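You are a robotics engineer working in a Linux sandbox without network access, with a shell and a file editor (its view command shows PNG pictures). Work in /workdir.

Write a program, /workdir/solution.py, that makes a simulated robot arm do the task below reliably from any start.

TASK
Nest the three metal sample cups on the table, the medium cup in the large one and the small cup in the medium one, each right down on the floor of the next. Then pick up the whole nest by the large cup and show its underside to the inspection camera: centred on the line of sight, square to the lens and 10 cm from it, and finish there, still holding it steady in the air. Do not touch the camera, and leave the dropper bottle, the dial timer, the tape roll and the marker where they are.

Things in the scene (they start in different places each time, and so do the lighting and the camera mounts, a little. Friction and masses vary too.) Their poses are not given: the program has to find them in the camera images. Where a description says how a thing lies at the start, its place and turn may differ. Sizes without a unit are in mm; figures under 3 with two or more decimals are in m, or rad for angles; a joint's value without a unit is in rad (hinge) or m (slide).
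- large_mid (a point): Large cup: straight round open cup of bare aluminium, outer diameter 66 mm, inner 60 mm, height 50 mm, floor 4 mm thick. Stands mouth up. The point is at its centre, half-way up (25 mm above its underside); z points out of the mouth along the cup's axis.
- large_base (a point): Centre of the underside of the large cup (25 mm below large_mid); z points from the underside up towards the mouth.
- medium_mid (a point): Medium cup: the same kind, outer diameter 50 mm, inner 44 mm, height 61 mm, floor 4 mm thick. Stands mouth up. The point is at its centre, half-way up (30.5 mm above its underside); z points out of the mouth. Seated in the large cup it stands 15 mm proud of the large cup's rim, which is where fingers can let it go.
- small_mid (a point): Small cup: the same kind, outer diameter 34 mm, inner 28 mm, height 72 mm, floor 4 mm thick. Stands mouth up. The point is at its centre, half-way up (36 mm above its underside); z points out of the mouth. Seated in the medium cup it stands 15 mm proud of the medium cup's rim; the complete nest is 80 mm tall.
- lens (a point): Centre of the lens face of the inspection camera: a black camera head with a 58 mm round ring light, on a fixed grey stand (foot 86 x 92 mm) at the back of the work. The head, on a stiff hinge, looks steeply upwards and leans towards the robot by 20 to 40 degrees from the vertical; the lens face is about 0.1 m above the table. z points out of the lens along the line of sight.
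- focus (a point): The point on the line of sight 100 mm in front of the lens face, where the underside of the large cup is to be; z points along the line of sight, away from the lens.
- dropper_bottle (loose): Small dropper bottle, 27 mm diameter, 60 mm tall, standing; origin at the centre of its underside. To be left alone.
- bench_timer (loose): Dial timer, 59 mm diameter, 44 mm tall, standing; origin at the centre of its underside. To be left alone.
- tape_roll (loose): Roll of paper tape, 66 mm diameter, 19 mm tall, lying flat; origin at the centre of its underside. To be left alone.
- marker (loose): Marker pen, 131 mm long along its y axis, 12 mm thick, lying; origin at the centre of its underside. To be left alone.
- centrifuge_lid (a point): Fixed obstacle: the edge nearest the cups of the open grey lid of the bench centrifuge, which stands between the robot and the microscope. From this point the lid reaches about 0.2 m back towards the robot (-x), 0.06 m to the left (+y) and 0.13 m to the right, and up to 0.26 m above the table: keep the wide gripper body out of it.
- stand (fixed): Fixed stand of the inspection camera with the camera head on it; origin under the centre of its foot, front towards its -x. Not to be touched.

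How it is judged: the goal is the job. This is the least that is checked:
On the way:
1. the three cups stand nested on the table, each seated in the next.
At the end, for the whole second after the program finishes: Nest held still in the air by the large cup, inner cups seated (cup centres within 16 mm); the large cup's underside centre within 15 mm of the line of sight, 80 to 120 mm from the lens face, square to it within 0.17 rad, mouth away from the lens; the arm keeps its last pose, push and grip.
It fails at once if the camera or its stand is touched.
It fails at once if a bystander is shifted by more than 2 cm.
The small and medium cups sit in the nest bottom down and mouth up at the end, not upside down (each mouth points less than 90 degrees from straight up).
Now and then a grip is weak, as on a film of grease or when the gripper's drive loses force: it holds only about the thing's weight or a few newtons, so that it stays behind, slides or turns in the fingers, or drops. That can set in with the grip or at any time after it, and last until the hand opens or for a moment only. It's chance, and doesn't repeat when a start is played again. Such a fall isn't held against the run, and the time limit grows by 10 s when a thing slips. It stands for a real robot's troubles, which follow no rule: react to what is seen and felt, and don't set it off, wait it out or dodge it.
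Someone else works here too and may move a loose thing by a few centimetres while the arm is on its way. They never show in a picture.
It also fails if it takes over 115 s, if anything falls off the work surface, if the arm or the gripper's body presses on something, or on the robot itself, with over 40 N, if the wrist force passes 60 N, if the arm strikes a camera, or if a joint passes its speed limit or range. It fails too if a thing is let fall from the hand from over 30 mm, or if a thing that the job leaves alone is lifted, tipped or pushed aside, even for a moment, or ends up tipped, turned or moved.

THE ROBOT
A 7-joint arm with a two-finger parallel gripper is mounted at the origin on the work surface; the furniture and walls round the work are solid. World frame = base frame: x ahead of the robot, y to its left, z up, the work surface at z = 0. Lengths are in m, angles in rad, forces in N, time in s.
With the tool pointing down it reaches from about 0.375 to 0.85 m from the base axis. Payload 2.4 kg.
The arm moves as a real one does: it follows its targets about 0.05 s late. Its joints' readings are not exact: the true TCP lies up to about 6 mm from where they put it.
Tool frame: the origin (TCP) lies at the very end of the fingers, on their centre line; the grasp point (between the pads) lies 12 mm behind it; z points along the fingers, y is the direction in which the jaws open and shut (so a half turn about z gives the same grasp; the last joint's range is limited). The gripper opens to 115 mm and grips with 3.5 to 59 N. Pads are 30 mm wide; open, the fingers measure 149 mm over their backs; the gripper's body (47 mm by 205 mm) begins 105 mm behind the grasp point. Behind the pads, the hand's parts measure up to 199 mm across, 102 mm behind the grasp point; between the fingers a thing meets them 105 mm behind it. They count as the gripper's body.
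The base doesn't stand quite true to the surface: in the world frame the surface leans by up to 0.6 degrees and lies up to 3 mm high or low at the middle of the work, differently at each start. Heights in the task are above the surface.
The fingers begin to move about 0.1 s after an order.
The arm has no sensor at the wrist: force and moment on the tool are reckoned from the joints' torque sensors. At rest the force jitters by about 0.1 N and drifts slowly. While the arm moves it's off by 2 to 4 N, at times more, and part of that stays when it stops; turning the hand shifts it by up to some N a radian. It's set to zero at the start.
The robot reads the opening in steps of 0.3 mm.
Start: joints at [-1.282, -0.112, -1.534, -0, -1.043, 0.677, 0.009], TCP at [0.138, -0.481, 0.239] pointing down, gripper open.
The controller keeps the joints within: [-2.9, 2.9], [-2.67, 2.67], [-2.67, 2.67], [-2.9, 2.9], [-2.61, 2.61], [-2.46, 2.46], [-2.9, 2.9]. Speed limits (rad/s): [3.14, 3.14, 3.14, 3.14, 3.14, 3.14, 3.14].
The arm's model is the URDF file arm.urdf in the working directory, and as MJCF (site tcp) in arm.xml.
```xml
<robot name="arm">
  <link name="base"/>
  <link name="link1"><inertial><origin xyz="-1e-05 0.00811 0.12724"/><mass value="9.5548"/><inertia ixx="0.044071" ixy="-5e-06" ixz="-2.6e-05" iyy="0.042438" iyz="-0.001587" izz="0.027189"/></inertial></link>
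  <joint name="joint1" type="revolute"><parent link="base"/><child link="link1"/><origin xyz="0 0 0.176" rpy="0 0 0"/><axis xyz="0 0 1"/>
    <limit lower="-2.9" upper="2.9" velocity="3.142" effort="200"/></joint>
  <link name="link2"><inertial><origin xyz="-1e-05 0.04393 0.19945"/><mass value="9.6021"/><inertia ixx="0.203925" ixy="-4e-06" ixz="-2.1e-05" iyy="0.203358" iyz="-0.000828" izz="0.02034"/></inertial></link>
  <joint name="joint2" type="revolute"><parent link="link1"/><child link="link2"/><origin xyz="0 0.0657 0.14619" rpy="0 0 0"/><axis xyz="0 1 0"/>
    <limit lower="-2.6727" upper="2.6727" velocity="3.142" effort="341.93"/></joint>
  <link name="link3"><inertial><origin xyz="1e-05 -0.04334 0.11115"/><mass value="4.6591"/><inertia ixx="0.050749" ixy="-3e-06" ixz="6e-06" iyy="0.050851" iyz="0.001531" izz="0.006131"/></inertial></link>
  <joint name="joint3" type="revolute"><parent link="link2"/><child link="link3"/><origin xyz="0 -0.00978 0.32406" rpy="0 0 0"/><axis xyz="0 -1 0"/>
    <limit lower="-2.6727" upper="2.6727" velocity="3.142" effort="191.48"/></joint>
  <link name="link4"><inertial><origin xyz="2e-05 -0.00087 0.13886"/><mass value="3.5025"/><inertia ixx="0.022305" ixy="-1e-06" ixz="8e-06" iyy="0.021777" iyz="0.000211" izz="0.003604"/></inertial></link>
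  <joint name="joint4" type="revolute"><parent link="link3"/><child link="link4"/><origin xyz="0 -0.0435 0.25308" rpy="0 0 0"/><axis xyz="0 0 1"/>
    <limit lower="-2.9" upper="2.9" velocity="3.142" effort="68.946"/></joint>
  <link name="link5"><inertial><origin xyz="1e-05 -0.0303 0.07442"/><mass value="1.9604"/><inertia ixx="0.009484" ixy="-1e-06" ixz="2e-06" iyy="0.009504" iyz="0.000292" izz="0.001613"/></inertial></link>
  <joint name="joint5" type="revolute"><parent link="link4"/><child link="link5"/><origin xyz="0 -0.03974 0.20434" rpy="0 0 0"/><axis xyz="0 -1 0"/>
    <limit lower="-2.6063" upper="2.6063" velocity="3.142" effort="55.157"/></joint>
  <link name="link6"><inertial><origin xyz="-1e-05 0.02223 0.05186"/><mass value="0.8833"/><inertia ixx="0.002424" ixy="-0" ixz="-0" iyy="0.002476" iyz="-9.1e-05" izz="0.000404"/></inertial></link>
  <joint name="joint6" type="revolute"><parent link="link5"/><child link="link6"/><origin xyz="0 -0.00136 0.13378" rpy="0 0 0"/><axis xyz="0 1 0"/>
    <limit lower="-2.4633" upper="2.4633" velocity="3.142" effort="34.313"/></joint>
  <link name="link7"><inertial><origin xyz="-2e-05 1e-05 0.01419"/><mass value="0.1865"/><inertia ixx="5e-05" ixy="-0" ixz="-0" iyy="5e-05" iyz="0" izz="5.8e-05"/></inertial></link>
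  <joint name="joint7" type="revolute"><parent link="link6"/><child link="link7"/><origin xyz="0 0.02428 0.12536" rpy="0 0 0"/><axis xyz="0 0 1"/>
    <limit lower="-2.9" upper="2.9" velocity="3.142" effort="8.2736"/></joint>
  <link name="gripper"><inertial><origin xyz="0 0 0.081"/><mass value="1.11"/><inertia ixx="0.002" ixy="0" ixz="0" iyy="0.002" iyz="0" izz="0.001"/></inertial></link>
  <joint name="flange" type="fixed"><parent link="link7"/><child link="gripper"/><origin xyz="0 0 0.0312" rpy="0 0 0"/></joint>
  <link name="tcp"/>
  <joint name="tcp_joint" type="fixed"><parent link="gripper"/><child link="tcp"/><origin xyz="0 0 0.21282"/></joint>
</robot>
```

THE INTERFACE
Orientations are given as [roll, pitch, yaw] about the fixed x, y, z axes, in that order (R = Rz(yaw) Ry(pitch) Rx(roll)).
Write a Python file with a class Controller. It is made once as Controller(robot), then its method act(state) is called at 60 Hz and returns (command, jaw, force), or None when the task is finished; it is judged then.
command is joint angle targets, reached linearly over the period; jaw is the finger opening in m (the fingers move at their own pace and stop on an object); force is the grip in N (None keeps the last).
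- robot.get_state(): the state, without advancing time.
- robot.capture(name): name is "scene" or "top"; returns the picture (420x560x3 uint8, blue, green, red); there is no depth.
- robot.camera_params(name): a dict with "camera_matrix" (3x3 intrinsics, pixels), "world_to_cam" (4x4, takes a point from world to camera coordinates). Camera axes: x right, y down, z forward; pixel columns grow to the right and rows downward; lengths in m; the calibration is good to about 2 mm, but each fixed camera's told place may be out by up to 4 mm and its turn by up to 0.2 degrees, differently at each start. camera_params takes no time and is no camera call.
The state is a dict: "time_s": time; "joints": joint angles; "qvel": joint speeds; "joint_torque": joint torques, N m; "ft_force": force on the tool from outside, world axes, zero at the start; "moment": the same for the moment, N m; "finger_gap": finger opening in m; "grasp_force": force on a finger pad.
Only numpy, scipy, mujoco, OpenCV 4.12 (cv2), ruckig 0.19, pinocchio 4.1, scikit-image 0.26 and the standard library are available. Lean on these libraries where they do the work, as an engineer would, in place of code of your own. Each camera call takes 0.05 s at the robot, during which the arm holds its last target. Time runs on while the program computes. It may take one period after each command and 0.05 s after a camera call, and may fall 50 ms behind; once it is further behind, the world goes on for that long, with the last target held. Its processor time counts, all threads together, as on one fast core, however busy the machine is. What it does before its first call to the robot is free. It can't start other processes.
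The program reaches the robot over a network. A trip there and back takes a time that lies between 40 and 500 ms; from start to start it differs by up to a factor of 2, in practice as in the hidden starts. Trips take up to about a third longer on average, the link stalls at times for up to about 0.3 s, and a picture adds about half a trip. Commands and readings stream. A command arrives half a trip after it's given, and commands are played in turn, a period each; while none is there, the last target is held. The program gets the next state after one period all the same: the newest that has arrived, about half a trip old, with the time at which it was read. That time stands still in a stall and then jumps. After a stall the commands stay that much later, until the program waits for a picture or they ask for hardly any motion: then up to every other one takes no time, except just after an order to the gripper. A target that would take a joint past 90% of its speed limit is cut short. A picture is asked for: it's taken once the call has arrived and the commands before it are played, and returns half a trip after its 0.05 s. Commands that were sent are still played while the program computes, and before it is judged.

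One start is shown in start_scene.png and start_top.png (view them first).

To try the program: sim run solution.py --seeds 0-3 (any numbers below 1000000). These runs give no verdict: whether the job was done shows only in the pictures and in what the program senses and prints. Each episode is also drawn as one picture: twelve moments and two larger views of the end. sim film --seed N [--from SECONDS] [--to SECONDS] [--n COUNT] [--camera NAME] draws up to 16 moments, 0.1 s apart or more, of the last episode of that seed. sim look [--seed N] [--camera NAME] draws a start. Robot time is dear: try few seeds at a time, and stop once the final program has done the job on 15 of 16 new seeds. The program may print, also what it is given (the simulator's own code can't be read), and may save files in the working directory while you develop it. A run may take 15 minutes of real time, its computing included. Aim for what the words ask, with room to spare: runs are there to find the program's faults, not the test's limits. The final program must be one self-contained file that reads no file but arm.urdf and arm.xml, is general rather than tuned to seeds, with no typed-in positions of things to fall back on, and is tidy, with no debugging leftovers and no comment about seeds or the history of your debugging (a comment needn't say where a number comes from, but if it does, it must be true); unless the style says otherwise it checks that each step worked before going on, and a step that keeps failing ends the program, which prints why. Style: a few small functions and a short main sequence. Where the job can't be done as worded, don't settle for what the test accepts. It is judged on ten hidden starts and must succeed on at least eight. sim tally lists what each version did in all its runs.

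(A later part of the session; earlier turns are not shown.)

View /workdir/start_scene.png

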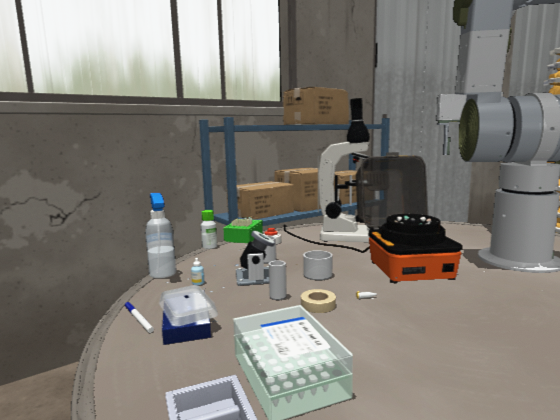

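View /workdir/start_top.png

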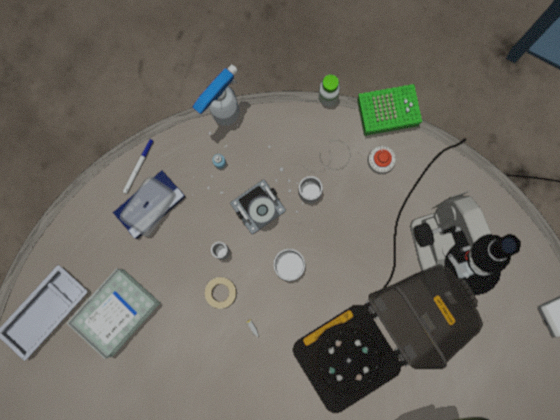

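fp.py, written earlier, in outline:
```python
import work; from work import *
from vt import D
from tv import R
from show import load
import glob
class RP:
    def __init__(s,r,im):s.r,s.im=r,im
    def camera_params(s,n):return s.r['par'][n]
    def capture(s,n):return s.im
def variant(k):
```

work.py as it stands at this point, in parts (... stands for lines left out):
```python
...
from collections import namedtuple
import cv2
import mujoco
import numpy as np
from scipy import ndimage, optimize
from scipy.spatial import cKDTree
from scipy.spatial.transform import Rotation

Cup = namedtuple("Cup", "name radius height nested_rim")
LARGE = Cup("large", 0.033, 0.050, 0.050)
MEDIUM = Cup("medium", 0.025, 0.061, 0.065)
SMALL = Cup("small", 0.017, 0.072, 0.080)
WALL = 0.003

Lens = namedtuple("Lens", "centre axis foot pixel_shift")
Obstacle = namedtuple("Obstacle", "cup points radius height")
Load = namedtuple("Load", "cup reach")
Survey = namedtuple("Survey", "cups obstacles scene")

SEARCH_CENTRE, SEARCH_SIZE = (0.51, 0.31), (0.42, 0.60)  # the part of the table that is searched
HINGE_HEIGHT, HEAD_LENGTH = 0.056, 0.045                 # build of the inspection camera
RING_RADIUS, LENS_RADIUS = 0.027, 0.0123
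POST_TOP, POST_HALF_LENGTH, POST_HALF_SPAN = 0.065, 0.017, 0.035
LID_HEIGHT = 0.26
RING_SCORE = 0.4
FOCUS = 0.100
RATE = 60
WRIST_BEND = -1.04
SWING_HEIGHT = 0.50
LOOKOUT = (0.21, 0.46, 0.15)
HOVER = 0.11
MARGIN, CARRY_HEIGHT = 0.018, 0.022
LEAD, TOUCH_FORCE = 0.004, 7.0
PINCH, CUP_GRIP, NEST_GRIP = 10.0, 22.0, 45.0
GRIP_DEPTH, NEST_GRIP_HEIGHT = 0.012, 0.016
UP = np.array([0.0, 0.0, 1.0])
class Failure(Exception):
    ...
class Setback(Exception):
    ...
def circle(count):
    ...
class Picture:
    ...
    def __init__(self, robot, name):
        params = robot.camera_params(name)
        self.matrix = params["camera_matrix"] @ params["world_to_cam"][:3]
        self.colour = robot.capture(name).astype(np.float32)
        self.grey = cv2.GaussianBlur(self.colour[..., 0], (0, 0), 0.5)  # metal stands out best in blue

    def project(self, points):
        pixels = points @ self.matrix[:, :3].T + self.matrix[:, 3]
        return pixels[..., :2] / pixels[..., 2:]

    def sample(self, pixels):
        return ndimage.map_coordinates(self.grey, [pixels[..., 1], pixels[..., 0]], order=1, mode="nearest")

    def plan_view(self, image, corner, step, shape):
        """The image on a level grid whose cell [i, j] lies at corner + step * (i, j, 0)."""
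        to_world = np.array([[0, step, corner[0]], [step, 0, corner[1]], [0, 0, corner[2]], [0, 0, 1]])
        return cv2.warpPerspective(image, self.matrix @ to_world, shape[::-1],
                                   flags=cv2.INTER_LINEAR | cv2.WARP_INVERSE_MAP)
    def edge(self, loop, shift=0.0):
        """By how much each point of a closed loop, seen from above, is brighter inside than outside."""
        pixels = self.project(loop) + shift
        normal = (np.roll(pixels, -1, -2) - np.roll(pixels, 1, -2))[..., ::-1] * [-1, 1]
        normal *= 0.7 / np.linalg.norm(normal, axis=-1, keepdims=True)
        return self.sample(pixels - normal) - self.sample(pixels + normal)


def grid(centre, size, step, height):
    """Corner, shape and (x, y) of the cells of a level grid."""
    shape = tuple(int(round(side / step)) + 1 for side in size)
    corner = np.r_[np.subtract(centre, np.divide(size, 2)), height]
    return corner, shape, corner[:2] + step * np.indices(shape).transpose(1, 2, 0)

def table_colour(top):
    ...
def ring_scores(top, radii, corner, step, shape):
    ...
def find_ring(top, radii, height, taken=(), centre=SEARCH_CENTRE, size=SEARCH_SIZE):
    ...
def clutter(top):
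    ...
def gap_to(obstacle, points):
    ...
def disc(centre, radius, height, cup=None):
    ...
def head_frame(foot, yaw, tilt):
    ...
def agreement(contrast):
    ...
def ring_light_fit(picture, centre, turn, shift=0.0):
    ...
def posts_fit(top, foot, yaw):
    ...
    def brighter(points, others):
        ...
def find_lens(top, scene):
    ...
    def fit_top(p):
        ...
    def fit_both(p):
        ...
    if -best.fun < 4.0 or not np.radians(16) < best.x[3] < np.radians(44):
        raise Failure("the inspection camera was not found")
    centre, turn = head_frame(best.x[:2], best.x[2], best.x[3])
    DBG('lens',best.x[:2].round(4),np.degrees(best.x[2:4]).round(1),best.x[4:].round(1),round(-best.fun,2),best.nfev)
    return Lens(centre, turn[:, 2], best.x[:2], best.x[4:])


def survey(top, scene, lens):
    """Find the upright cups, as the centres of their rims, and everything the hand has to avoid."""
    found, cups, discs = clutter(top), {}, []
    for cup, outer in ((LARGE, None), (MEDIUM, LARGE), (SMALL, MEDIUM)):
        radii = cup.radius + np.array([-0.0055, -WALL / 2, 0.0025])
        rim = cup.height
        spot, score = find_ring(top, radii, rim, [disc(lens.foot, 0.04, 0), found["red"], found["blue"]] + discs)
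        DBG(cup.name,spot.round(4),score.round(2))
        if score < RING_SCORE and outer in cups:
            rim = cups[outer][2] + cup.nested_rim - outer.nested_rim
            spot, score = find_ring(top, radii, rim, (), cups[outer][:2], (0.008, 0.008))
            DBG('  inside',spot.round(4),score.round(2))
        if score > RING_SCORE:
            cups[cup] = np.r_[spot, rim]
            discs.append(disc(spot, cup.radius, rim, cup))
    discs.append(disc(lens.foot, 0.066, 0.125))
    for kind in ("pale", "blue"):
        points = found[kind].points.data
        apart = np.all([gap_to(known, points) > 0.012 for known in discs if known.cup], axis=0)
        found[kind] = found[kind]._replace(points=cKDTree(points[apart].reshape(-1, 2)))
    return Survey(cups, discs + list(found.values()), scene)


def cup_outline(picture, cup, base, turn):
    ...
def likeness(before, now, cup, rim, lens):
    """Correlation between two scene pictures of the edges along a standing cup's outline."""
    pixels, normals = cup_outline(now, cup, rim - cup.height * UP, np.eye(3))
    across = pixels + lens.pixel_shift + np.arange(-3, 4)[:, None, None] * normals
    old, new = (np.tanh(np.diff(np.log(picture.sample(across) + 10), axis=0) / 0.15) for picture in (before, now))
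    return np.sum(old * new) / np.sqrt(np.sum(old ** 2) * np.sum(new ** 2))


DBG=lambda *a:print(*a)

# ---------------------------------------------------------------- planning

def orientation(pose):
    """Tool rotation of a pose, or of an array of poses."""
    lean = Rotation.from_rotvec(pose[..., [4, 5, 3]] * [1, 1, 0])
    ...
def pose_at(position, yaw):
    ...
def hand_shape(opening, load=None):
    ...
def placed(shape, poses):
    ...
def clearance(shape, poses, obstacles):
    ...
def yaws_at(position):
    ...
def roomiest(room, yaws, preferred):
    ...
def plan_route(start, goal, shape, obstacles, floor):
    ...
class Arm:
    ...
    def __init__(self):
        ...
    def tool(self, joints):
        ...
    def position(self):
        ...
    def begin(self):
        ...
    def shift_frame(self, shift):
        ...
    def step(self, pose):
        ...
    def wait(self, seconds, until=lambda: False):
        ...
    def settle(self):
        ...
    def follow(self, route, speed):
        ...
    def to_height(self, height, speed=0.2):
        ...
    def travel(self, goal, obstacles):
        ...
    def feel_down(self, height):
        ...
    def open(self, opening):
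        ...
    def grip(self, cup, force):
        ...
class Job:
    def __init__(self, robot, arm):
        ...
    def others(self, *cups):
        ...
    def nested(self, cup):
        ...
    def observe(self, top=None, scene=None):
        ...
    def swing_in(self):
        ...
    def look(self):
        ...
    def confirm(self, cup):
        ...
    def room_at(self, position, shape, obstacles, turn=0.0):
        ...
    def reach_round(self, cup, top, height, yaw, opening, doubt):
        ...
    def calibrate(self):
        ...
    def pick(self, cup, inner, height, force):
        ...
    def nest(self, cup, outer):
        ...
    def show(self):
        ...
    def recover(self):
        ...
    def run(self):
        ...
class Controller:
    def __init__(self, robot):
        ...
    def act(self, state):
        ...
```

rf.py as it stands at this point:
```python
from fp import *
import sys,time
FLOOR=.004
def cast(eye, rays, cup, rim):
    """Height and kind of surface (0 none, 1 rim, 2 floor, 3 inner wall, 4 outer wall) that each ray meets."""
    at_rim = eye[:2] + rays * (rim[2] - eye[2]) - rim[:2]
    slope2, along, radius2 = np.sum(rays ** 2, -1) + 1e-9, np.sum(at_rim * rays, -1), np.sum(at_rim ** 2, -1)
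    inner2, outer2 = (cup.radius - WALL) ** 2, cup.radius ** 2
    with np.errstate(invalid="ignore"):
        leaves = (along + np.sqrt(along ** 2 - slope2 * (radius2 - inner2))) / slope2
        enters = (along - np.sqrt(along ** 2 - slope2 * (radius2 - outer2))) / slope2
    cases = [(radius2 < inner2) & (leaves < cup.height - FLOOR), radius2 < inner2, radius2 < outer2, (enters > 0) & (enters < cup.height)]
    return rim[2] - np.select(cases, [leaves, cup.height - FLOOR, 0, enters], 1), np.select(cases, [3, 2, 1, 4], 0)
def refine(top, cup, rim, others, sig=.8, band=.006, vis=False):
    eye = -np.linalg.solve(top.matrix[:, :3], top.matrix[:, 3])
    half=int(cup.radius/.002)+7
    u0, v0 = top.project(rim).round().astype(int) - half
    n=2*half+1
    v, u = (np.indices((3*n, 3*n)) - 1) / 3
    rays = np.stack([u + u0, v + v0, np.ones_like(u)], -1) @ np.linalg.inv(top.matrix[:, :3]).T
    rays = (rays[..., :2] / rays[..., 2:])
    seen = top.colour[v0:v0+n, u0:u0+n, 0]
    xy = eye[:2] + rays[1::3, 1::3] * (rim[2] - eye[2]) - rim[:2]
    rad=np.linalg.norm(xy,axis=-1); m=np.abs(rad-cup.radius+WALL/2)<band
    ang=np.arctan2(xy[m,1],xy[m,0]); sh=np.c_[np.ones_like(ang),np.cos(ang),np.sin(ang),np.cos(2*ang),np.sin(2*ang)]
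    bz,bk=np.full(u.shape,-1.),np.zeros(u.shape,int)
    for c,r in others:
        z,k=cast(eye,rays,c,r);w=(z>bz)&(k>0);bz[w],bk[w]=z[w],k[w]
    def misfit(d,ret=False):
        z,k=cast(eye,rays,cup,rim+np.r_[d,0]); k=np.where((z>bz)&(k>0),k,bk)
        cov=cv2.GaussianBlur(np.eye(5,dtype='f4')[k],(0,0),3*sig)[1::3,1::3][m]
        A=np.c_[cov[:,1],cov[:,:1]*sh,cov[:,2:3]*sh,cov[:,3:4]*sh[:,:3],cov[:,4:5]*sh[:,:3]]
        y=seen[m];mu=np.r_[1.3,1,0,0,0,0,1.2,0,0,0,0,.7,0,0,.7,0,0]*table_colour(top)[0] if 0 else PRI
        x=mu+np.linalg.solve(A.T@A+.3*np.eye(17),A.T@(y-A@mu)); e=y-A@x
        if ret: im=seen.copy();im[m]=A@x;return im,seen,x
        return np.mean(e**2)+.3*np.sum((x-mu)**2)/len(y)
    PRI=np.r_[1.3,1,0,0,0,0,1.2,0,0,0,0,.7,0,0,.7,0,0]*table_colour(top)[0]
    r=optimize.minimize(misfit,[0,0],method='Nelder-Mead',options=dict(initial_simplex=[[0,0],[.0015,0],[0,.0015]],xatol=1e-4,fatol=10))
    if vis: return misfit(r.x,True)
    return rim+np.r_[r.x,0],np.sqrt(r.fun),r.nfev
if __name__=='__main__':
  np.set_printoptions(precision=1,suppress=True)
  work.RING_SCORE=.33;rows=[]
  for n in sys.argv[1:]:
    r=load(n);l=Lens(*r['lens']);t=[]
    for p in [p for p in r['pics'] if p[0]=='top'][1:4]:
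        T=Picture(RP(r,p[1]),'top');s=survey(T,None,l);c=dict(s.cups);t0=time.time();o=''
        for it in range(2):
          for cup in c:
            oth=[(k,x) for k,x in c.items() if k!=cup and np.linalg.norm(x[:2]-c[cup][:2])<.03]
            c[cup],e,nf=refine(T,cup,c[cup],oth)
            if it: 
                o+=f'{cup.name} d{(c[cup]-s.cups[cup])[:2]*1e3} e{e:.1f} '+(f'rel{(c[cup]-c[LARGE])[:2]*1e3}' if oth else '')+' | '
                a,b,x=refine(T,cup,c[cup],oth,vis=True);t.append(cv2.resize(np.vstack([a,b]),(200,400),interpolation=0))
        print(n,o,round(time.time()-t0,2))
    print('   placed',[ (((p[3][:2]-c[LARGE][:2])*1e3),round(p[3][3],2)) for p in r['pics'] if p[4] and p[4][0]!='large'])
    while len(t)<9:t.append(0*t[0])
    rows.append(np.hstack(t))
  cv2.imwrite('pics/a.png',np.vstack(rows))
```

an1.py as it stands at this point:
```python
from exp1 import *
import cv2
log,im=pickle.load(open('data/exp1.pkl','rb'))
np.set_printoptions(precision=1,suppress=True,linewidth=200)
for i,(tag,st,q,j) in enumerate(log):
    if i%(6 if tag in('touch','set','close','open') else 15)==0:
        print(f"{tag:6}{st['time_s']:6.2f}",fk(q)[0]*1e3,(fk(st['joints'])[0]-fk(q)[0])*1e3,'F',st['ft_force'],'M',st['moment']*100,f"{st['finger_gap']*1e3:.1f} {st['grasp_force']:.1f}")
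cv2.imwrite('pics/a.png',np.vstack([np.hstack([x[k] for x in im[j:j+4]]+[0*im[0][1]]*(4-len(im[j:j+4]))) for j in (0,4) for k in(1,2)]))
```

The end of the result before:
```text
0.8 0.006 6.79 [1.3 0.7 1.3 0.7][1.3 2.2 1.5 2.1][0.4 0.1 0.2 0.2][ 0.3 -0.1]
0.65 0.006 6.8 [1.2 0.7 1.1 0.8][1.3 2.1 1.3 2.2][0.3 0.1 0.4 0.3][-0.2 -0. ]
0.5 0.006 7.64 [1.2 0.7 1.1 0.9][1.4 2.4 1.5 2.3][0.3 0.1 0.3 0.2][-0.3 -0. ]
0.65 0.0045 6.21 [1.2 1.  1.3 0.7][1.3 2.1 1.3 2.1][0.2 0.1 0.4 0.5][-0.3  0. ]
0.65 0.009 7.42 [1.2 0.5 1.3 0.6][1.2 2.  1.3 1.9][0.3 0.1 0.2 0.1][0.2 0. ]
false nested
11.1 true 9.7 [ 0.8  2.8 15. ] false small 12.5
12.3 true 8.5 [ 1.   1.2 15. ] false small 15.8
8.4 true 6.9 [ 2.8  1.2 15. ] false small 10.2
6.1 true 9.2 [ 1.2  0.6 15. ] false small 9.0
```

```bash
cd /workdir; cat > mv.py <<'E'
from rf import *
import glob
np.set_printoptions(precision=2,suppress=True,linewidth=200)
work.RING_SCORE=.33
def feats(pic):
    L=np.log(pic.colour+10); return [L[...,0], 4*cv2.GaussianBlur(L[...,0]-L[...,2],(0,0),.6)]
def strength(pic,px,nr):
    o=0
    for f in feats(pic):
        s=lambda p:ndimage.map_coordinates(f,[p[...,1],p[...,0]],order=1)
        o=o+(s(px+.6*nr)-s(px-.6*nr))**2
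    return np.sqrt(o)
def kept(before,now,cup,rim,lens,sh=0):
    px,nr=cup_outline(now,cup,rim-cup.height*UP,np.eye(3));px=px+lens.pixel_shift
    sft=(np.indices((9,9)).reshape(2,-1).T-4)*.5
    old=np.tanh(strength(before,px+sft[:,None],nr)/.2);k=old.mean(1).argmax();old=old[k];px=px+sft[k]
    new=np.tanh(strength(now,px+sh,nr)/.2)
    w=old**2
    parts=np.split(np.arange(56),[16,32,44])
    return np.array([(w*np.minimum(new/old,1))[p].sum()/w[p].sum() for p in parts]+[(w*np.minimum(new/old,1)).sum()/w.sum()])
for n in sys.argv[1:]:
    r=load(n);l=Lens(*r['lens']);P=r['pics']
    for i,p in enumerate(P):
        if p[0]=='top': T=Picture(RP(r,p[1]),'top');s=survey(T,None,l);B=Picture(RP(r,P[i+1][1]),'scene')
        elif P[i-1][0]!='top':
            c=[(k,x) for k,x in s.cups.items() if np.linalg.norm(x[:2]-p[3][:2])<.008]
            if not c: continue
            cup,rim=c[0];N=Picture(RP(r,p[1]),'scene')
            print(n,cup.name,kept(B,N,cup,rim,l),'moved',np.array([kept(B,N,cup,rim,l,N.project(rim+.025*d)-N.project(rim))[-1] for d in circle(8)]))
E
python3 mv.py dbde52 dbdea4 dbdb76 db5a46
```

```text
dbde52 large [0.9  0.69 1.   0.99 0.89] moved [0.19 0.14 0.11 0.2  0.22 0.19 0.24 0.21]
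dbde52 medium [0.97 0.63 1.   0.99 0.91] moved [0.34 0.4  0.28 0.27 0.33 0.35 0.43 0.35]
dbde52 large [0.94 0.71 0.99 1.   0.91] moved [0.24 0.23 0.16 0.29 0.22 0.22 0.25 0.23]
dbde52 small [0.93 0.61 1.   1.   0.87] moved [0.4  0.3  0.23 0.25 0.21 0.26 0.4  0.28]
dbde52 large [0.87 0.74 0.99 0.98 0.89] moved [0.2  0.13 0.12 0.25 0.25 0.2  0.29 0.2 ]
dbde52 large [0.85 0.59 1.   0.98 0.84] moved [0.21 0.15 0.2  0.27 0.19 0.24 0.25 0.21]
dbdea4 large [0.97 0.71 1.   0.99 0.89] moved [0.16 0.27 0.13 0.22 0.16 0.17 0.16 0.21]
dbdea4 medium [0.98 0.61 0.99 1.   0.9 ] moved [0.27 0.2  0.28 0.28 0.34 0.32 0.46 0.38]
dbdea4 large [0.99 0.69 1.   0.99 0.88] moved [0.26 0.2  0.17 0.2  0.17 0.16 0.14 0.23]
dbdea4 small [1.   0.81 1.   1.   0.95] moved [0.28 0.24 0.25 0.33 0.24 0.25 0.29 0.37]
dbdea4 large [0.99 0.71 1.   0.99 0.89] moved [0.26 0.24 0.16 0.17 0.14 0.15 0.16 0.23]
dbdea4 large [0.99 0.71 1.   0.99 0.89] moved [0.25 0.28 0.21 0.18 0.14 0.16 0.16 0.3 ]
dbdb76 large [0.97 0.74 1.   0.99 0.93] moved [0.37 0.38 0.28 0.18 0.21 0.18 0.27 0.3 ]
dbdb76 medium [0.97 0.71 1.   0.97 0.89] moved [0.4  0.32 0.37 0.43 0.36 0.4  0.38 0.51]
dbdb76 large [0.9  0.54 1.   1.   0.86] moved [0.32 0.33 0.31 0.23 0.15 0.2  0.3  0.46]
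dbdb76 small [0.98 0.73 1.   1.   0.92] moved [0.26 0.2  0.17 0.16 0.16 0.11 0.32 0.21]
dbdb76 large [0.91 0.65 1.   1.   0.89] moved [0.32 0.32 0.33 0.21 0.13 0.16 0.28 0.49]
dbdb76 large [0.89 0.66 1.   1.   0.89] moved [0.33 0.33 0.32 0.22 0.16 0.18 0.27 0.48]
db5a46 large [0.82 0.45 1.   0.92 0.78] moved [0.22 0.3  0.22 0.23 0.21 0.21 0.25 0.26]
db5a46 medium [0.99 0.53 0.94 0.98 0.85] moved [0.34 0.3  0.3  0.3  0.41 0.42 0.44 0.44]
db5a46 large [0.81 0.39 0.99 0.97 0.76] moved [0.26 0.25 0.24 0.16 0.25 0.21 0.23 0.27]
```

```bash
cd /workdir; python3 - <<'E'
s=open('work.py').read()
def rep(a,b):
    global s
    assert s.count(a)==1,a
    s=s.replace(a,b)
rep('''    def sample(self, pixels):
        return ndimage.map_coordinates(self.grey, [pixels[..., 1], pixels[..., 0]], order=1, mode="nearest")
''','''    def sample(self, pixels, image=None):
        image = self.grey if image is None else image
        return ndimage.map_coordinates(image, [pixels[..., 1], pixels[..., 0]], order=1, mode="nearest")
''')
rep('''        self.colour = robot''','''        self.eye = -np.linalg.solve(self.matrix[:, :3], self.matrix[:, 3])
        self.colour = robot''')
rep('''        return self.sample(pixels - normal) - self.sample(pixels + normal)
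''','''        return self.sample(pixels - normal) - self.sample(pixels + normal)

    def sharpness(self, pixels, normals):
        """How clear an edge there is in brightness or in tint, which outlasts shadows: 0 to 1."""
        blue, _, red = cv2.split(np.log(self.colour + 10))
        steps = [self.sample(pixels + 0.6 * normals, image) - self.sample(pixels - 0.6 * normals, image)
                 for image in (blue, 4 * cv2.GaussianBlur(blue - red, (0, 0), 0.6))]
        return np.tanh(np.hypot(*steps) / 0.2)
''')
a=s.index('def survey'); b=s.index('DBG=lambda')
s=s[:a]+'''def cast(eye, rays, cup, rim):
    """Height at which each ray meets an upright cup, and on what: 0 nothing, 1 rim, 2 floor, 3 and 4 wall."""
    at_rim = eye[:2] + rays * (rim[2] - eye[2]) - rim[:2]
    a, b, c = np.sum(rays ** 2, axis=-1) + 1e-9, np.sum(at_rim * rays, axis=-1), np.sum(at_rim ** 2, axis=-1)
    inner, outer, depth = (cup.radius - WALL) ** 2, cup.radius ** 2, cup.height - FLOOR
    with np.errstate(invalid="ignore"):
        leaves, enters = (b + np.sqrt(b * b - a * (c - inner))) / a, (b - np.sqrt(b * b - a * (c - outer))) / a
    cases = [(c < inner) & (leaves < depth), c < inner, c < outer, (enters > 0) & (enters < cup.height)]
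    return rim[2] - np.select(cases, [leaves, depth, 0, enters], 1), np.select(cases, [3, 2, 1, 4], 0)


def refine_rim(top, cup, cups):
    """Shift a drawing of the cup until it matches the picture round its rim, the shading being fitted too."""
    rim, half = cups[cup], int(cup.radius / 0.002) + 7
    left, upper = top.project(rim).round().astype(int) - half
    v, u = (np.indices((6 * half, 6 * half)) - 1) / 3  # three rays to a pixel's width
    rays = np.stack([u + left, v + upper, np.ones_like(u)], axis=-1) @ np.linalg.inv(top.matrix[:, :3]).T
    rays = rays[..., :2] / rays[..., 2:]
    spoke = (top.eye[:2] + rays[1::3, 1::3] * (rim[2] - top.eye[2]) - rim[:2]) @ [1, 1j]
    band = np.abs(np.abs(spoke) - cup.radius + WALL / 2) < 0.006
    angle = np.angle(spoke[band])
    waves = np.c_[np.ones_like(angle), np.cos(angle), np.sin(angle), np.cos(2 * angle), np.sin(2 * angle)]
    seen = top.colour[upper:upper + 2 * half, left:left + 2 * half, 0][band] / table_colour(top)[0]
    behind = [cast(top.eye, rays, other, cups[other]) for other in cups if other != cup]

    def misfit(shift):
        heights, kinds = np.swapaxes(behind + [cast(top.eye, rays, cup, rim + np.r_[shift, 0])], 0, 1)
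        kind = np.take_along_axis(kinds, heights.argmax(axis=0)[None], axis=0)[0].astype(int)
        cover = cv2.GaussianBlur(np.eye(5, dtype=np.float32)[kind], (0, 0), 2.1)[1::3, 1::3][band]
        basis = np.hstack([cover[:, [k]] * waves[:, :terms] for k, terms in enumerate((5, 1, 5, 3, 3))])
        rest = seen - cover @ USUAL_SHADES
        return rest @ rest - rest @ basis @ np.linalg.solve(basis.T @ basis + 0.3 * np.eye(17), basis.T @ rest)

    best = optimize.minimize(misfit, [0, 0], method="Nelder-Mead",
                             options={"initial_simplex": 0.0015 * np.eye(3, 2), "xatol": 1.5e-4, "fatol": 1.0})
    return rim + np.r_[best.x, 0]


def survey(top, scene, lens, put_in):
    """Find the upright cups, as the centres of their rims, and everything the hand has to avoid."""
    found, cups, discs = clutter(top), {}, []
    for cup, outer in ((LARGE, None), (MEDIUM, LARGE), (SMALL, MEDIUM)):
        radii = cup.radius + np.array([-0.0055, -WALL / 2, 0.0025])
        spot, score = find_ring(top, radii, cup.height, [disc(lens.foot, 0.04, 0), found["red"], found["blue"]] + discs)
        DBG(cup.name,spot.round(4),score.round(2))
        if score > RING_SCORE:
            cups[cup] = np.r_[spot, cup.height]
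        elif cup in put_in and outer in cups:
            cups[cup] = cups[outer] + (cup.nested_rim - outer.nested_rim) * UP
        else:
            continue
        discs.append(disc(cups[cup][:2], cup.radius, cups[cup][2], cup))
    for cup in [*cups, *(cup for cup in cups if cup in put_in)]:
        cups[cup] = refine_rim(top, cup, cups)
    DBG('  refined',[(c[:2]*1e3).round(1) for c in cups.values()])
    for kind in ("pale", "blue"):
        points = found[kind].points.data
        for known in discs:
            points = points[gap_to(known, points) > 0.012]
        found[kind] = found[kind]._replace(points=cKDTree(points))
    return Survey(cups, [*discs, disc(lens.foot, 0.066, 0.125), *found.values()], scene)


def outline(picture, radius, base, axis, bottom, top):
    """Pixels, with their normals, on the two sides of a cylinder and the near halves of its ends."""
    side = np.cross(axis, picture.eye - base)
    side *= radius / np.linalg.norm(side)
    angles = np.linspace(0.2, np.pi - 0.2, 16)[:, None]
    arc = base + np.cos(angles) * side + np.sin(angles) * np.cross(side, axis)
    middle = base + np.linspace(bottom + 0.003, top - 0.003, int((top - bottom) / 0.004))[:, None] * axis
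    lines = [arc + top * axis, middle + side, middle - side] + [arc] * (bottom == 0)
    lines = [picture.project(line) for line in lines]
    along = np.vstack([np.gradient(line, axis=0) for line in lines])
    return np.vstack(lines), along[:, ::-1] * [-1, 1] / np.linalg.norm(along, axis=1, keepdims=True)


def pixel_shifts(reach, step):
    steps = np.arange(-reach, reach + step / 2, step)
    return np.stack(np.meshgrid(steps, steps), axis=-1).reshape(-1, 1, 2)


def outline_kept(before, now, cup, rim, lens):
    """The share of a standing cup's outline in one scene picture that is still there in a later one."""
    pixels, normals = outline(now, cup.radius, rim - cup.height * UP, UP, 0, cup.height)
    pixels = pixels + lens.pixel_shift + pixel_shifts(2, 0.5)
    old = before.sharpness(pixels, normals)
    best = old.mean(axis=1).argmax()
    return np.minimum(now.sharpness(pixels[best], normals), old[best]) @ old[best] / (old[best] @ old[best])


def nest_in_hand(scene, pose, reach, lens):
    """How far the nest has slid down and turned between the pads, from its outline in a scene picture."""
    tool = orientation(pose)
    guesses = [(slide, turn) for slide in np.arange(0, 0.035, 0.004) for turn in np.arange(-0.6, 0.61, 0.1)]
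    lines = []
    for slide, turn in guesses:
        axis = tool.apply([np.sin(turn), 0, -np.cos(turn)])
        base = pose[:3] + tool.apply([0, 0, -0.015]) - (reach + 0.015 + slide) * axis
        lines.append(np.hstack([outline(scene, cup.radius, base, axis, bottom, cup.nested_rim) for cup, bottom
                                in ((LARGE, 0), (MEDIUM, LARGE.nested_rim), (SMALL, MEDIUM.nested_rim))]))
    pixels, normals = np.swapaxes(lines, 0, 1)[:, :, None]
    fit = scene.sharpness(pixels + lens.pixel_shift + pixel_shifts(2, 1), normals).mean(axis=-1).max(axis=-1)
    global FIT; FIT=fit
    return guesses[fit.argmax()]

'''+s[b:]
rep('WALL = 0.003','WALL, FLOOR = 0.003, 0.004\nUSUAL_SHADES = np.array([1.0, 1.3, 1.2, 0.7, 0.7])  # table, rim, floor, inner and outer wall')
open('work.py','w').write(s)
E
cat > hn.py <<'E'
from fp import *
import sys,time
np.set_printoptions(precision=2,suppress=True,linewidth=200)
t=[]
for n in sys.argv[1:]:
    r=load(n);l=Lens(*r['lens'])
    for p in r['pics']:
      if p[4] and p[4][0]=='large':
        S=Picture(RP(r,p[1]),'scene');t0=time.time()
        print(n,nest_in_hand(S,p[3],p[4][1],l),time.time()-t0);F=work.FIT.reshape(9,13);print(F.max(1),F.max(0))
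        ax=orientation(p[3]).apply([0,0,-1.]);base=p[3][:3]-p[4][1]*ax
        u=S.project(base+.03*ax).astype(int)-40;im=cv2.resize(p[1][u[1]:u[1]+80,u[0]:u[0]+80],None,fx=6,fy=6,interpolation=cv2.INTER_CUBIC)
        for cup,b in ((LARGE,0),(MEDIUM,.05),(SMALL,.065)):
            for q in outline(S,cup.radius,base,ax,b,cup.nested_rim)[0]+l.pixel_shift: cv2.circle(im,tuple(((q-u+.5)*6).astype(int).tolist()),1,(0,0,255),-1)
        t.append(im)
while len(t)%4:t.append(0*t[0])
cv2.imwrite('pics/a.png',np.vstack([np.hstack(t[j:j+4]) for j in range(0,len(t),4)]))
E
python3 hn.py dbde52 dbdea4 dbdb76
```

View /workdir/pics/a.png

```text
dbde52 (np.float64(0.0), np.float64(0.09999999999999987)) 0.2918260097503662
[0.53 0.46 0.44 0.45 0.45 0.47 0.49 0.5  0.52] [0.46 0.45 0.43 0.42 0.43 0.44 0.5  0.53 0.52 0.5  0.51 0.48 0.46]
dbdea4 (np.float64(0.0), np.float64(0.09999999999999987)) 0.17061901092529297
[0.62 0.59 0.49 0.47 0.45 0.4  0.35 0.35 0.35] [0.5  0.53 0.51 0.52 0.52 0.58 0.61 0.62 0.59 0.51 0.51 0.5  0.48]
dbdb76 (np.float64(0.0), np.float64(0.09999999999999987)) 0.16227984428405762
[0.62 0.56 0.53 0.43 0.41 0.4  0.4  0.37 0.37] [0.48 0.49 0.48 0.46 0.48 0.51 0.62 0.62 0.56 0.54 0.53 0.55 0.55]
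```

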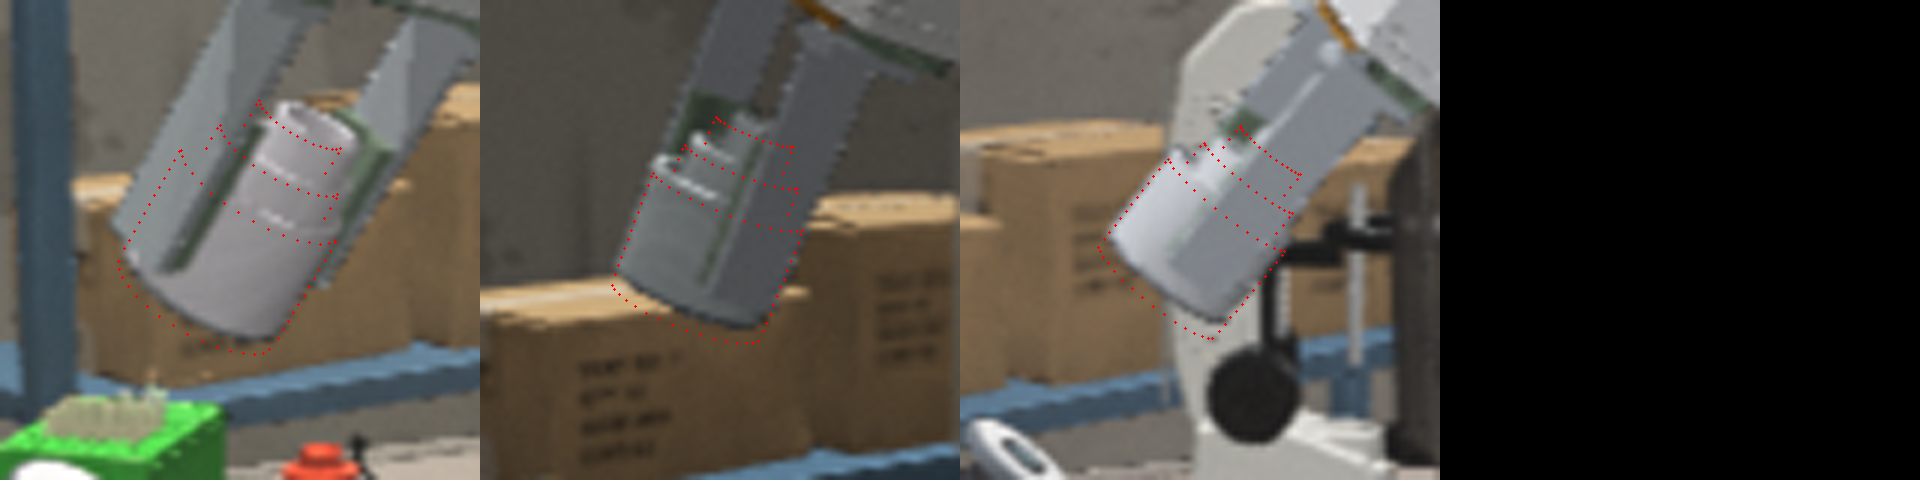

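```bash
cd /workdir; cat > hn2.py <<'E'
from fp import *
import sys
np.set_printoptions(precision=2,suppress=True,linewidth=200)
work.RING_SCORE=.4
def best(S,R,base,ax,h):
    px,nr=outline(S,R,base,ax,0,h);sh=pixel_shifts(5,.25);f=np.arctanh(np.minimum(S.sharpness(px+sh,nr),.97)).mean(1);return sh[f.argmax(),0]
for n in sys.argv[1:]:
    r=load(n);l=Lens(*r['lens']);P=r['pics'];print(n,'lens shift',l.pixel_shift,'off',r['offset']*1e3)
    s=survey(Picture(RP(r,P[0][1]),'top'),None,l,());S=Picture(RP(r,P[1][1]),'scene')
    print('  standing',[(best(S,c.radius,x-c.height*UP,UP,c.height),x[:2]) for c,x in s.cups.items()])
    for p in P:
      if p[4]:
        c={k.name:k for k in(LARGE,MEDIUM,SMALL)}[p[4][0]];S=Picture(RP(r,p[1]),'scene');ax=orientation(p[3]).apply([0,0,-1.]);base=p[3][:3]-p[4][1]*ax
        print('  held',c.name,best(S,c.radius,base,ax,c.height),base)
    print('  end err',(r['log'][-1][2]-r['log'][-1][1][:3])*1e3, r['log'][-1][0]['joints'])
E
python3 hn2.py dbde52 dbdea4 dbdb76 db5a46
```

```text
dbde52 lens shift [-1.57 -1.65] off [-0.1  -5.7   0.12]
  standing [(array([-1.75, -2.25]), array([0.47, 0.44])), (array([-1.5 , -1.75]), array([0.49, 0.16])), (array([-1.25, -2.25]), array([0.39, 0.24]))]
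  held medium [-1.75 -3.5 ] [0.47 0.45 0.07]
  held small [-1.25 -3.5 ] [0.48 0.45 0.08]
  held large [-1.5  -2.75] [0.55 0.34 0.18]
  end err [-0.03  0.33  0.01] [ 0.85 -0.1  -1.73 -0.41 -1.08  0.06  1.26]
dbdea4 lens shift [-2.14  0.02] off [-2.54 -4.03 -1.79]
  standing [(array([-2.75, -0.75]), array([0.48, 0.52])), (array([-2.25,  0.5 ]), array([0.44, 0.13])), (array([-2.5,  0. ]), array([0.48, 0.33]))]
  held medium [-2.25  0.25] [0.48 0.53 0.07]
  held small [-2.25 -0.5 ] [0.48 0.53 0.08]
  held large [-1.5  -2.25] [0.56 0.24 0.19]
  end err [-0.04  0.06 -0.16] [ 0.51 -0.16 -1.69 -0.13 -1.13  0.12 -0.31]
dbdb76 lens shift [-0.84 -1.09] off [-6.33 -2.19 -0.39]
  standing [(array([-1.  , -2.75]), array([0.53, 0.34])), (array([-1.  , -0.75]), array([0.61, 0.26])), (array([-1.  , -3.25]), array([0.38, 0.38]))]
  held medium [-1.  -3.5] [0.53 0.35 0.07]
  held small [-0.5 -3. ] [0.54 0.35 0.08]
  held large [ 0.5 -3. ] [0.49 0.13 0.17]
  end err [-0.21 -0.   -0.38] [ 0.32 -0.9  -2.33 -0.06 -1.21 -0.15 -0.1 ]
db5a46 lens shift [1.75 0.48] off [-6.43 -3.88 -1.71]
  standing [(array([1.75, 1.  ]), array([0.46, 0.31])), (array([1.5, 0. ]), array([0.56, 0.22])), (array([1.5, 0.5]), array([0.48, 0.48]))]
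  held medium [ 2.   -1.25] [0.47 0.32 0.07]
  end err [ 6.35 -0.54  1.48] [ 1.15 -0.05 -1.63  0.   -1.13  0.42  1.65]
```

```bash
cd /workdir; python3 - <<'E'
s=open('work.py').read()
a=s.index('def outline(picture'); b=s.index('DBG=lambda')
s=s[:a]+'''def outline(picture, cup, base, axis, length):
    """Pixels and outward normals along the near half of a cup's underside and `length` up both its sides."""
    side = np.cross(axis, picture.eye - base)
    side *= cup.radius / np.linalg.norm(side)
    angles = np.linspace(0.2, np.pi - 0.2, 20)[:, None]
    wall = base + np.arange(0.002, length, 0.004)[:, None] * axis
    lines = [wall[::-1] + side, base + np.cos(angles) * side + np.sin(angles) * np.cross(side, axis), wall - side]
    lines = [picture.project(line) for line in lines]
    along = np.vstack([np.gradient(line, axis=0) for line in lines])
    return np.vstack(lines), along[:, ::-1] * [1, -1] / np.linalg.norm(along, axis=1, keepdims=True)


def outline_kept(before, now, cup, rim, lens):
    """The share of a standing cup's outline in one scene picture that is still there in a later one."""
    pixels, normals = outline(now, cup, rim - cup.height * UP, UP, cup.height)
    pixels = pixels + lens.pixel_shift + grid((0, 0), (4, 6), 0.5, 0)[2].reshape(-1, 1, 2)
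    old = before.sharpness(pixels, normals)
    best = old.mean(axis=1).argmax()
    return np.minimum(now.sharpness(pixels[best], normals), old[best]) @ old[best] / (old[best] @ old[best])


def nest_in_hand(before, now, pose, reach, lens):
    """How far the nest has slid down and turned between the pads, from where it covers the background."""
    tool = orientation(pose).as_matrix()
    guesses = grid((0.012, 0), (0.044, 0), 0.002, 0)[2][:, 0, 0]
    guesses = np.array([(slide, turn) for slide in guesses for turn in np.arange(-0.6, 0.61, 0.05)])
    lines = []
    for slide, turn in guesses:
        axis = tool @ [np.sin(turn), 0, -np.cos(turn)]
        lines.append(outline(now, LARGE, pose[:3] - 0.015 * tool[:, 2] - (reach + 0.015 + slide) * axis, axis, 0.014))
    pixels, normals = np.swapaxes(lines, 0, 1)[:, :, None]
    pixels = pixels + lens.pixel_shift + np.array([[[shift, 0]] for shift in range(-2, 3)])
    covered = np.tanh(np.linalg.norm(now.colour - before.colour, axis=2) / 20)
    fit = now.sharpness(pixels, normals) + now.sample(pixels - 1.5 * normals, covered) - now.sample(pixels + 1.5 * normals, covered)
    fit = fit.mean(axis=-1).max(axis=-1) - 0.3 * np.abs(guesses[:, 1])
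    global FIT; FIT=fit
    return guesses[fit.argmax()]

'''+s[b:]
open('work.py','w').write(s)
E
cat > hn.py <<'E'
from fp import *
import sys,time
np.set_printoptions(precision=2,suppress=True,linewidth=200)
t=[]
for n in sys.argv[1:]:
    r=load(n);l=Lens(*r['lens'])
    for i,p in enumerate(r['pics']):
      if p[0]=='top':B=Picture(RP(r,r['pics'][i+1][1]),'scene')
      if p[4] and p[4][0]=='large':
        S=Picture(RP(r,p[1]),'scene');t0=time.time()
        sl,tu=nest_in_hand(B,S,p[3],p[4][1],l);F=work.FIT.reshape(23,25);print(n,sl,tu,time.time()-t0,F.max(1),F.max(0)[6:19],sep='\n  ')
        ax=orientation(p[3]).apply([0,0,-1.]);base=p[3][:3]-(p[4][1]+sl)*ax
        u=S.project(base+.03*ax).astype(int)-40;im=cv2.resize(p[1][u[1]:u[1]+80,u[0]:u[0]+80],None,fx=6,fy=6,interpolation=cv2.INTER_CUBIC)
        a,b=outline(S,LARGE,base,ax,.014)
        for q in a+l.pixel_shift+b*1.5: cv2.circle(im,tuple(((q-u+.5)*6).astype(int).tolist()),1,(0,0,255),-1)
        t.append(im)
while len(t)%4:t.append(0*t[0])
cv2.imwrite('pics/a.png',np.vstack([np.hstack(t[j:j+4]) for j in range(0,len(t),4)]))
E
python3 hn.py dbde52 dbdea4 dbdb76
cat > mv.py <<'E'
from fp import *
import sys
np.set_printoptions(precision=2,suppress=True,linewidth=200)
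for n in sys.argv[1:]:
    r=load(n);l=Lens(*r['lens']);P=r['pics']
    for i,p in enumerate(P):
        if p[0]=='top': T=Picture(RP(r,p[1]),'top');s=survey(T,None,l,());B=Picture(RP(r,P[i+1][1]),'scene')
        elif P[i-1][0]!='top':
            c=[(k,x) for k,x in s.cups.items() if np.linalg.norm(x[:2]-p[3][:2])<.008]
            if not c: continue
            cup,rim=c[0];N=Picture(RP(r,p[1]),'scene');o=[]
            for d in circle(8):
                sh=N.project(rim+.025*d)-N.project(rim);M=Picture(RP(r,cv2.warpAffine(p[1],np.c_[np.eye(2),sh],(560,420))),'scene');o.append(outline_kept(B,M,cup,rim,l))
            print(n,cup.name,round(outline_kept(B,N,cup,rim,l),2),'moved',np.array(o))
E
python3 mv.py dbde52 dbdea4 dbdb76 db5a46
```

View /workdir/pics/a.png

```text
dbde52
  -0.003999999999999998
  -0.09999999999999953
  0.17326951026916504
  [1.38 1.58 1.72 1.73 1.66 1.27 1.04 0.72 0.66 0.56 0.56 0.53 0.53 0.62 0.71 0.78 0.84 0.91 0.94 0.92 0.89 0.87 0.86]
  [1.27 1.54 1.66 1.7  1.73 1.72 1.72 1.66 1.59 1.52 1.44 1.38 1.34]
dbdea4
  -0.005999999999999998
  5.551115123125783e-16
  0.18230867385864258
  [1.56 1.76 1.83 1.82 1.57 1.28 1.15 1.07 0.96 0.77 0.54 0.41 0.36 0.33 0.31 0.31 0.32 0.3  0.32 0.31 0.32 0.36 0.38]
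  [1.52 1.58 1.65 1.72 1.76 1.81 1.83 1.82 1.78 1.71 1.49 1.29 1.09]
dbdb76
  -0.005999999999999998
  5.551115123125783e-16
  0.20717859268188477
  [1.69 1.81 1.81 1.69 1.51 1.34 1.27 1.14 1.01 0.88 0.63 0.41 0.37 0.38 0.39 0.39 0.41 0.42 0.41 0.43 0.45 0.42 0.42]
  [1.23 1.34 1.46 1.61 1.73 1.8  1.81 1.77 1.69 1.56 1.39 1.29 1.24]
dbde52 large 0.97 moved [0.24 0.19 0.2  0.2  0.17 0.15 0.13 0.2 ]
dbde52 medium 0.98 moved [0.33 0.23 0.28 0.29 0.25 0.33 0.32 0.32]
dbde52 large 0.98 moved [0.25 0.2  0.22 0.22 0.26 0.21 0.16 0.34]
dbde52 small 0.99 moved [0.19 0.17 0.28 0.15 0.22 0.19 0.2  0.24]
dbde52 large 0.97 moved [0.24 0.2  0.22 0.19 0.19 0.16 0.12 0.28]
dbde52 large 0.96 moved [0.2  0.29 0.21 0.18 0.23 0.19 0.24 0.29]
dbdea4 large 0.96 moved [0.15 0.32 0.18 0.14 0.22 0.26 0.22 0.33]
dbdea4 medium 0.99 moved [0.26 0.26 0.36 0.32 0.25 0.25 0.3  0.33]
dbdea4 large 0.91 moved [0.2  0.34 0.19 0.17 0.3  0.24 0.21 0.31]
dbdea4 small 1.0 moved [0.2  0.17 0.12 0.18 0.22 0.24 0.25 0.32]
dbdea4 large 0.91 moved [0.2  0.31 0.19 0.16 0.24 0.28 0.19 0.22]
dbdea4 large 0.9 moved [0.19 0.31 0.19 0.22 0.24 0.28 0.18 0.23]
dbdb76 large 0.99 moved [0.25 0.19 0.17 0.26 0.32 0.31 0.3  0.2 ]
dbdb76 medium 0.98 moved [0.32 0.51 0.51 0.48 0.37 0.28 0.36 0.46]
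dbdb76 large 1.0 moved [0.23 0.18 0.21 0.38 0.21 0.28 0.34 0.29]
dbdb76 small 0.99 moved [0.15 0.18 0.15 0.07 0.23 0.32 0.29 0.22]
dbdb76 large 1.0 moved [0.21 0.16 0.18 0.4  0.23 0.25 0.42 0.28]
dbdb76 large 1.0 moved [0.21 0.19 0.2  0.41 0.23 0.31 0.37 0.26]
db5a46 large 0.96 moved [0.29 0.21 0.2  0.18 0.18 0.29 0.33 0.36]
db5a46 medium 0.98 moved [0.34 0.36 0.26 0.27 0.33 0.36 0.3  0.34]
db5a46 large 0.99 moved [0.31 0.26 0.15 0.17 0.21 0.32 0.36 0.44]
```

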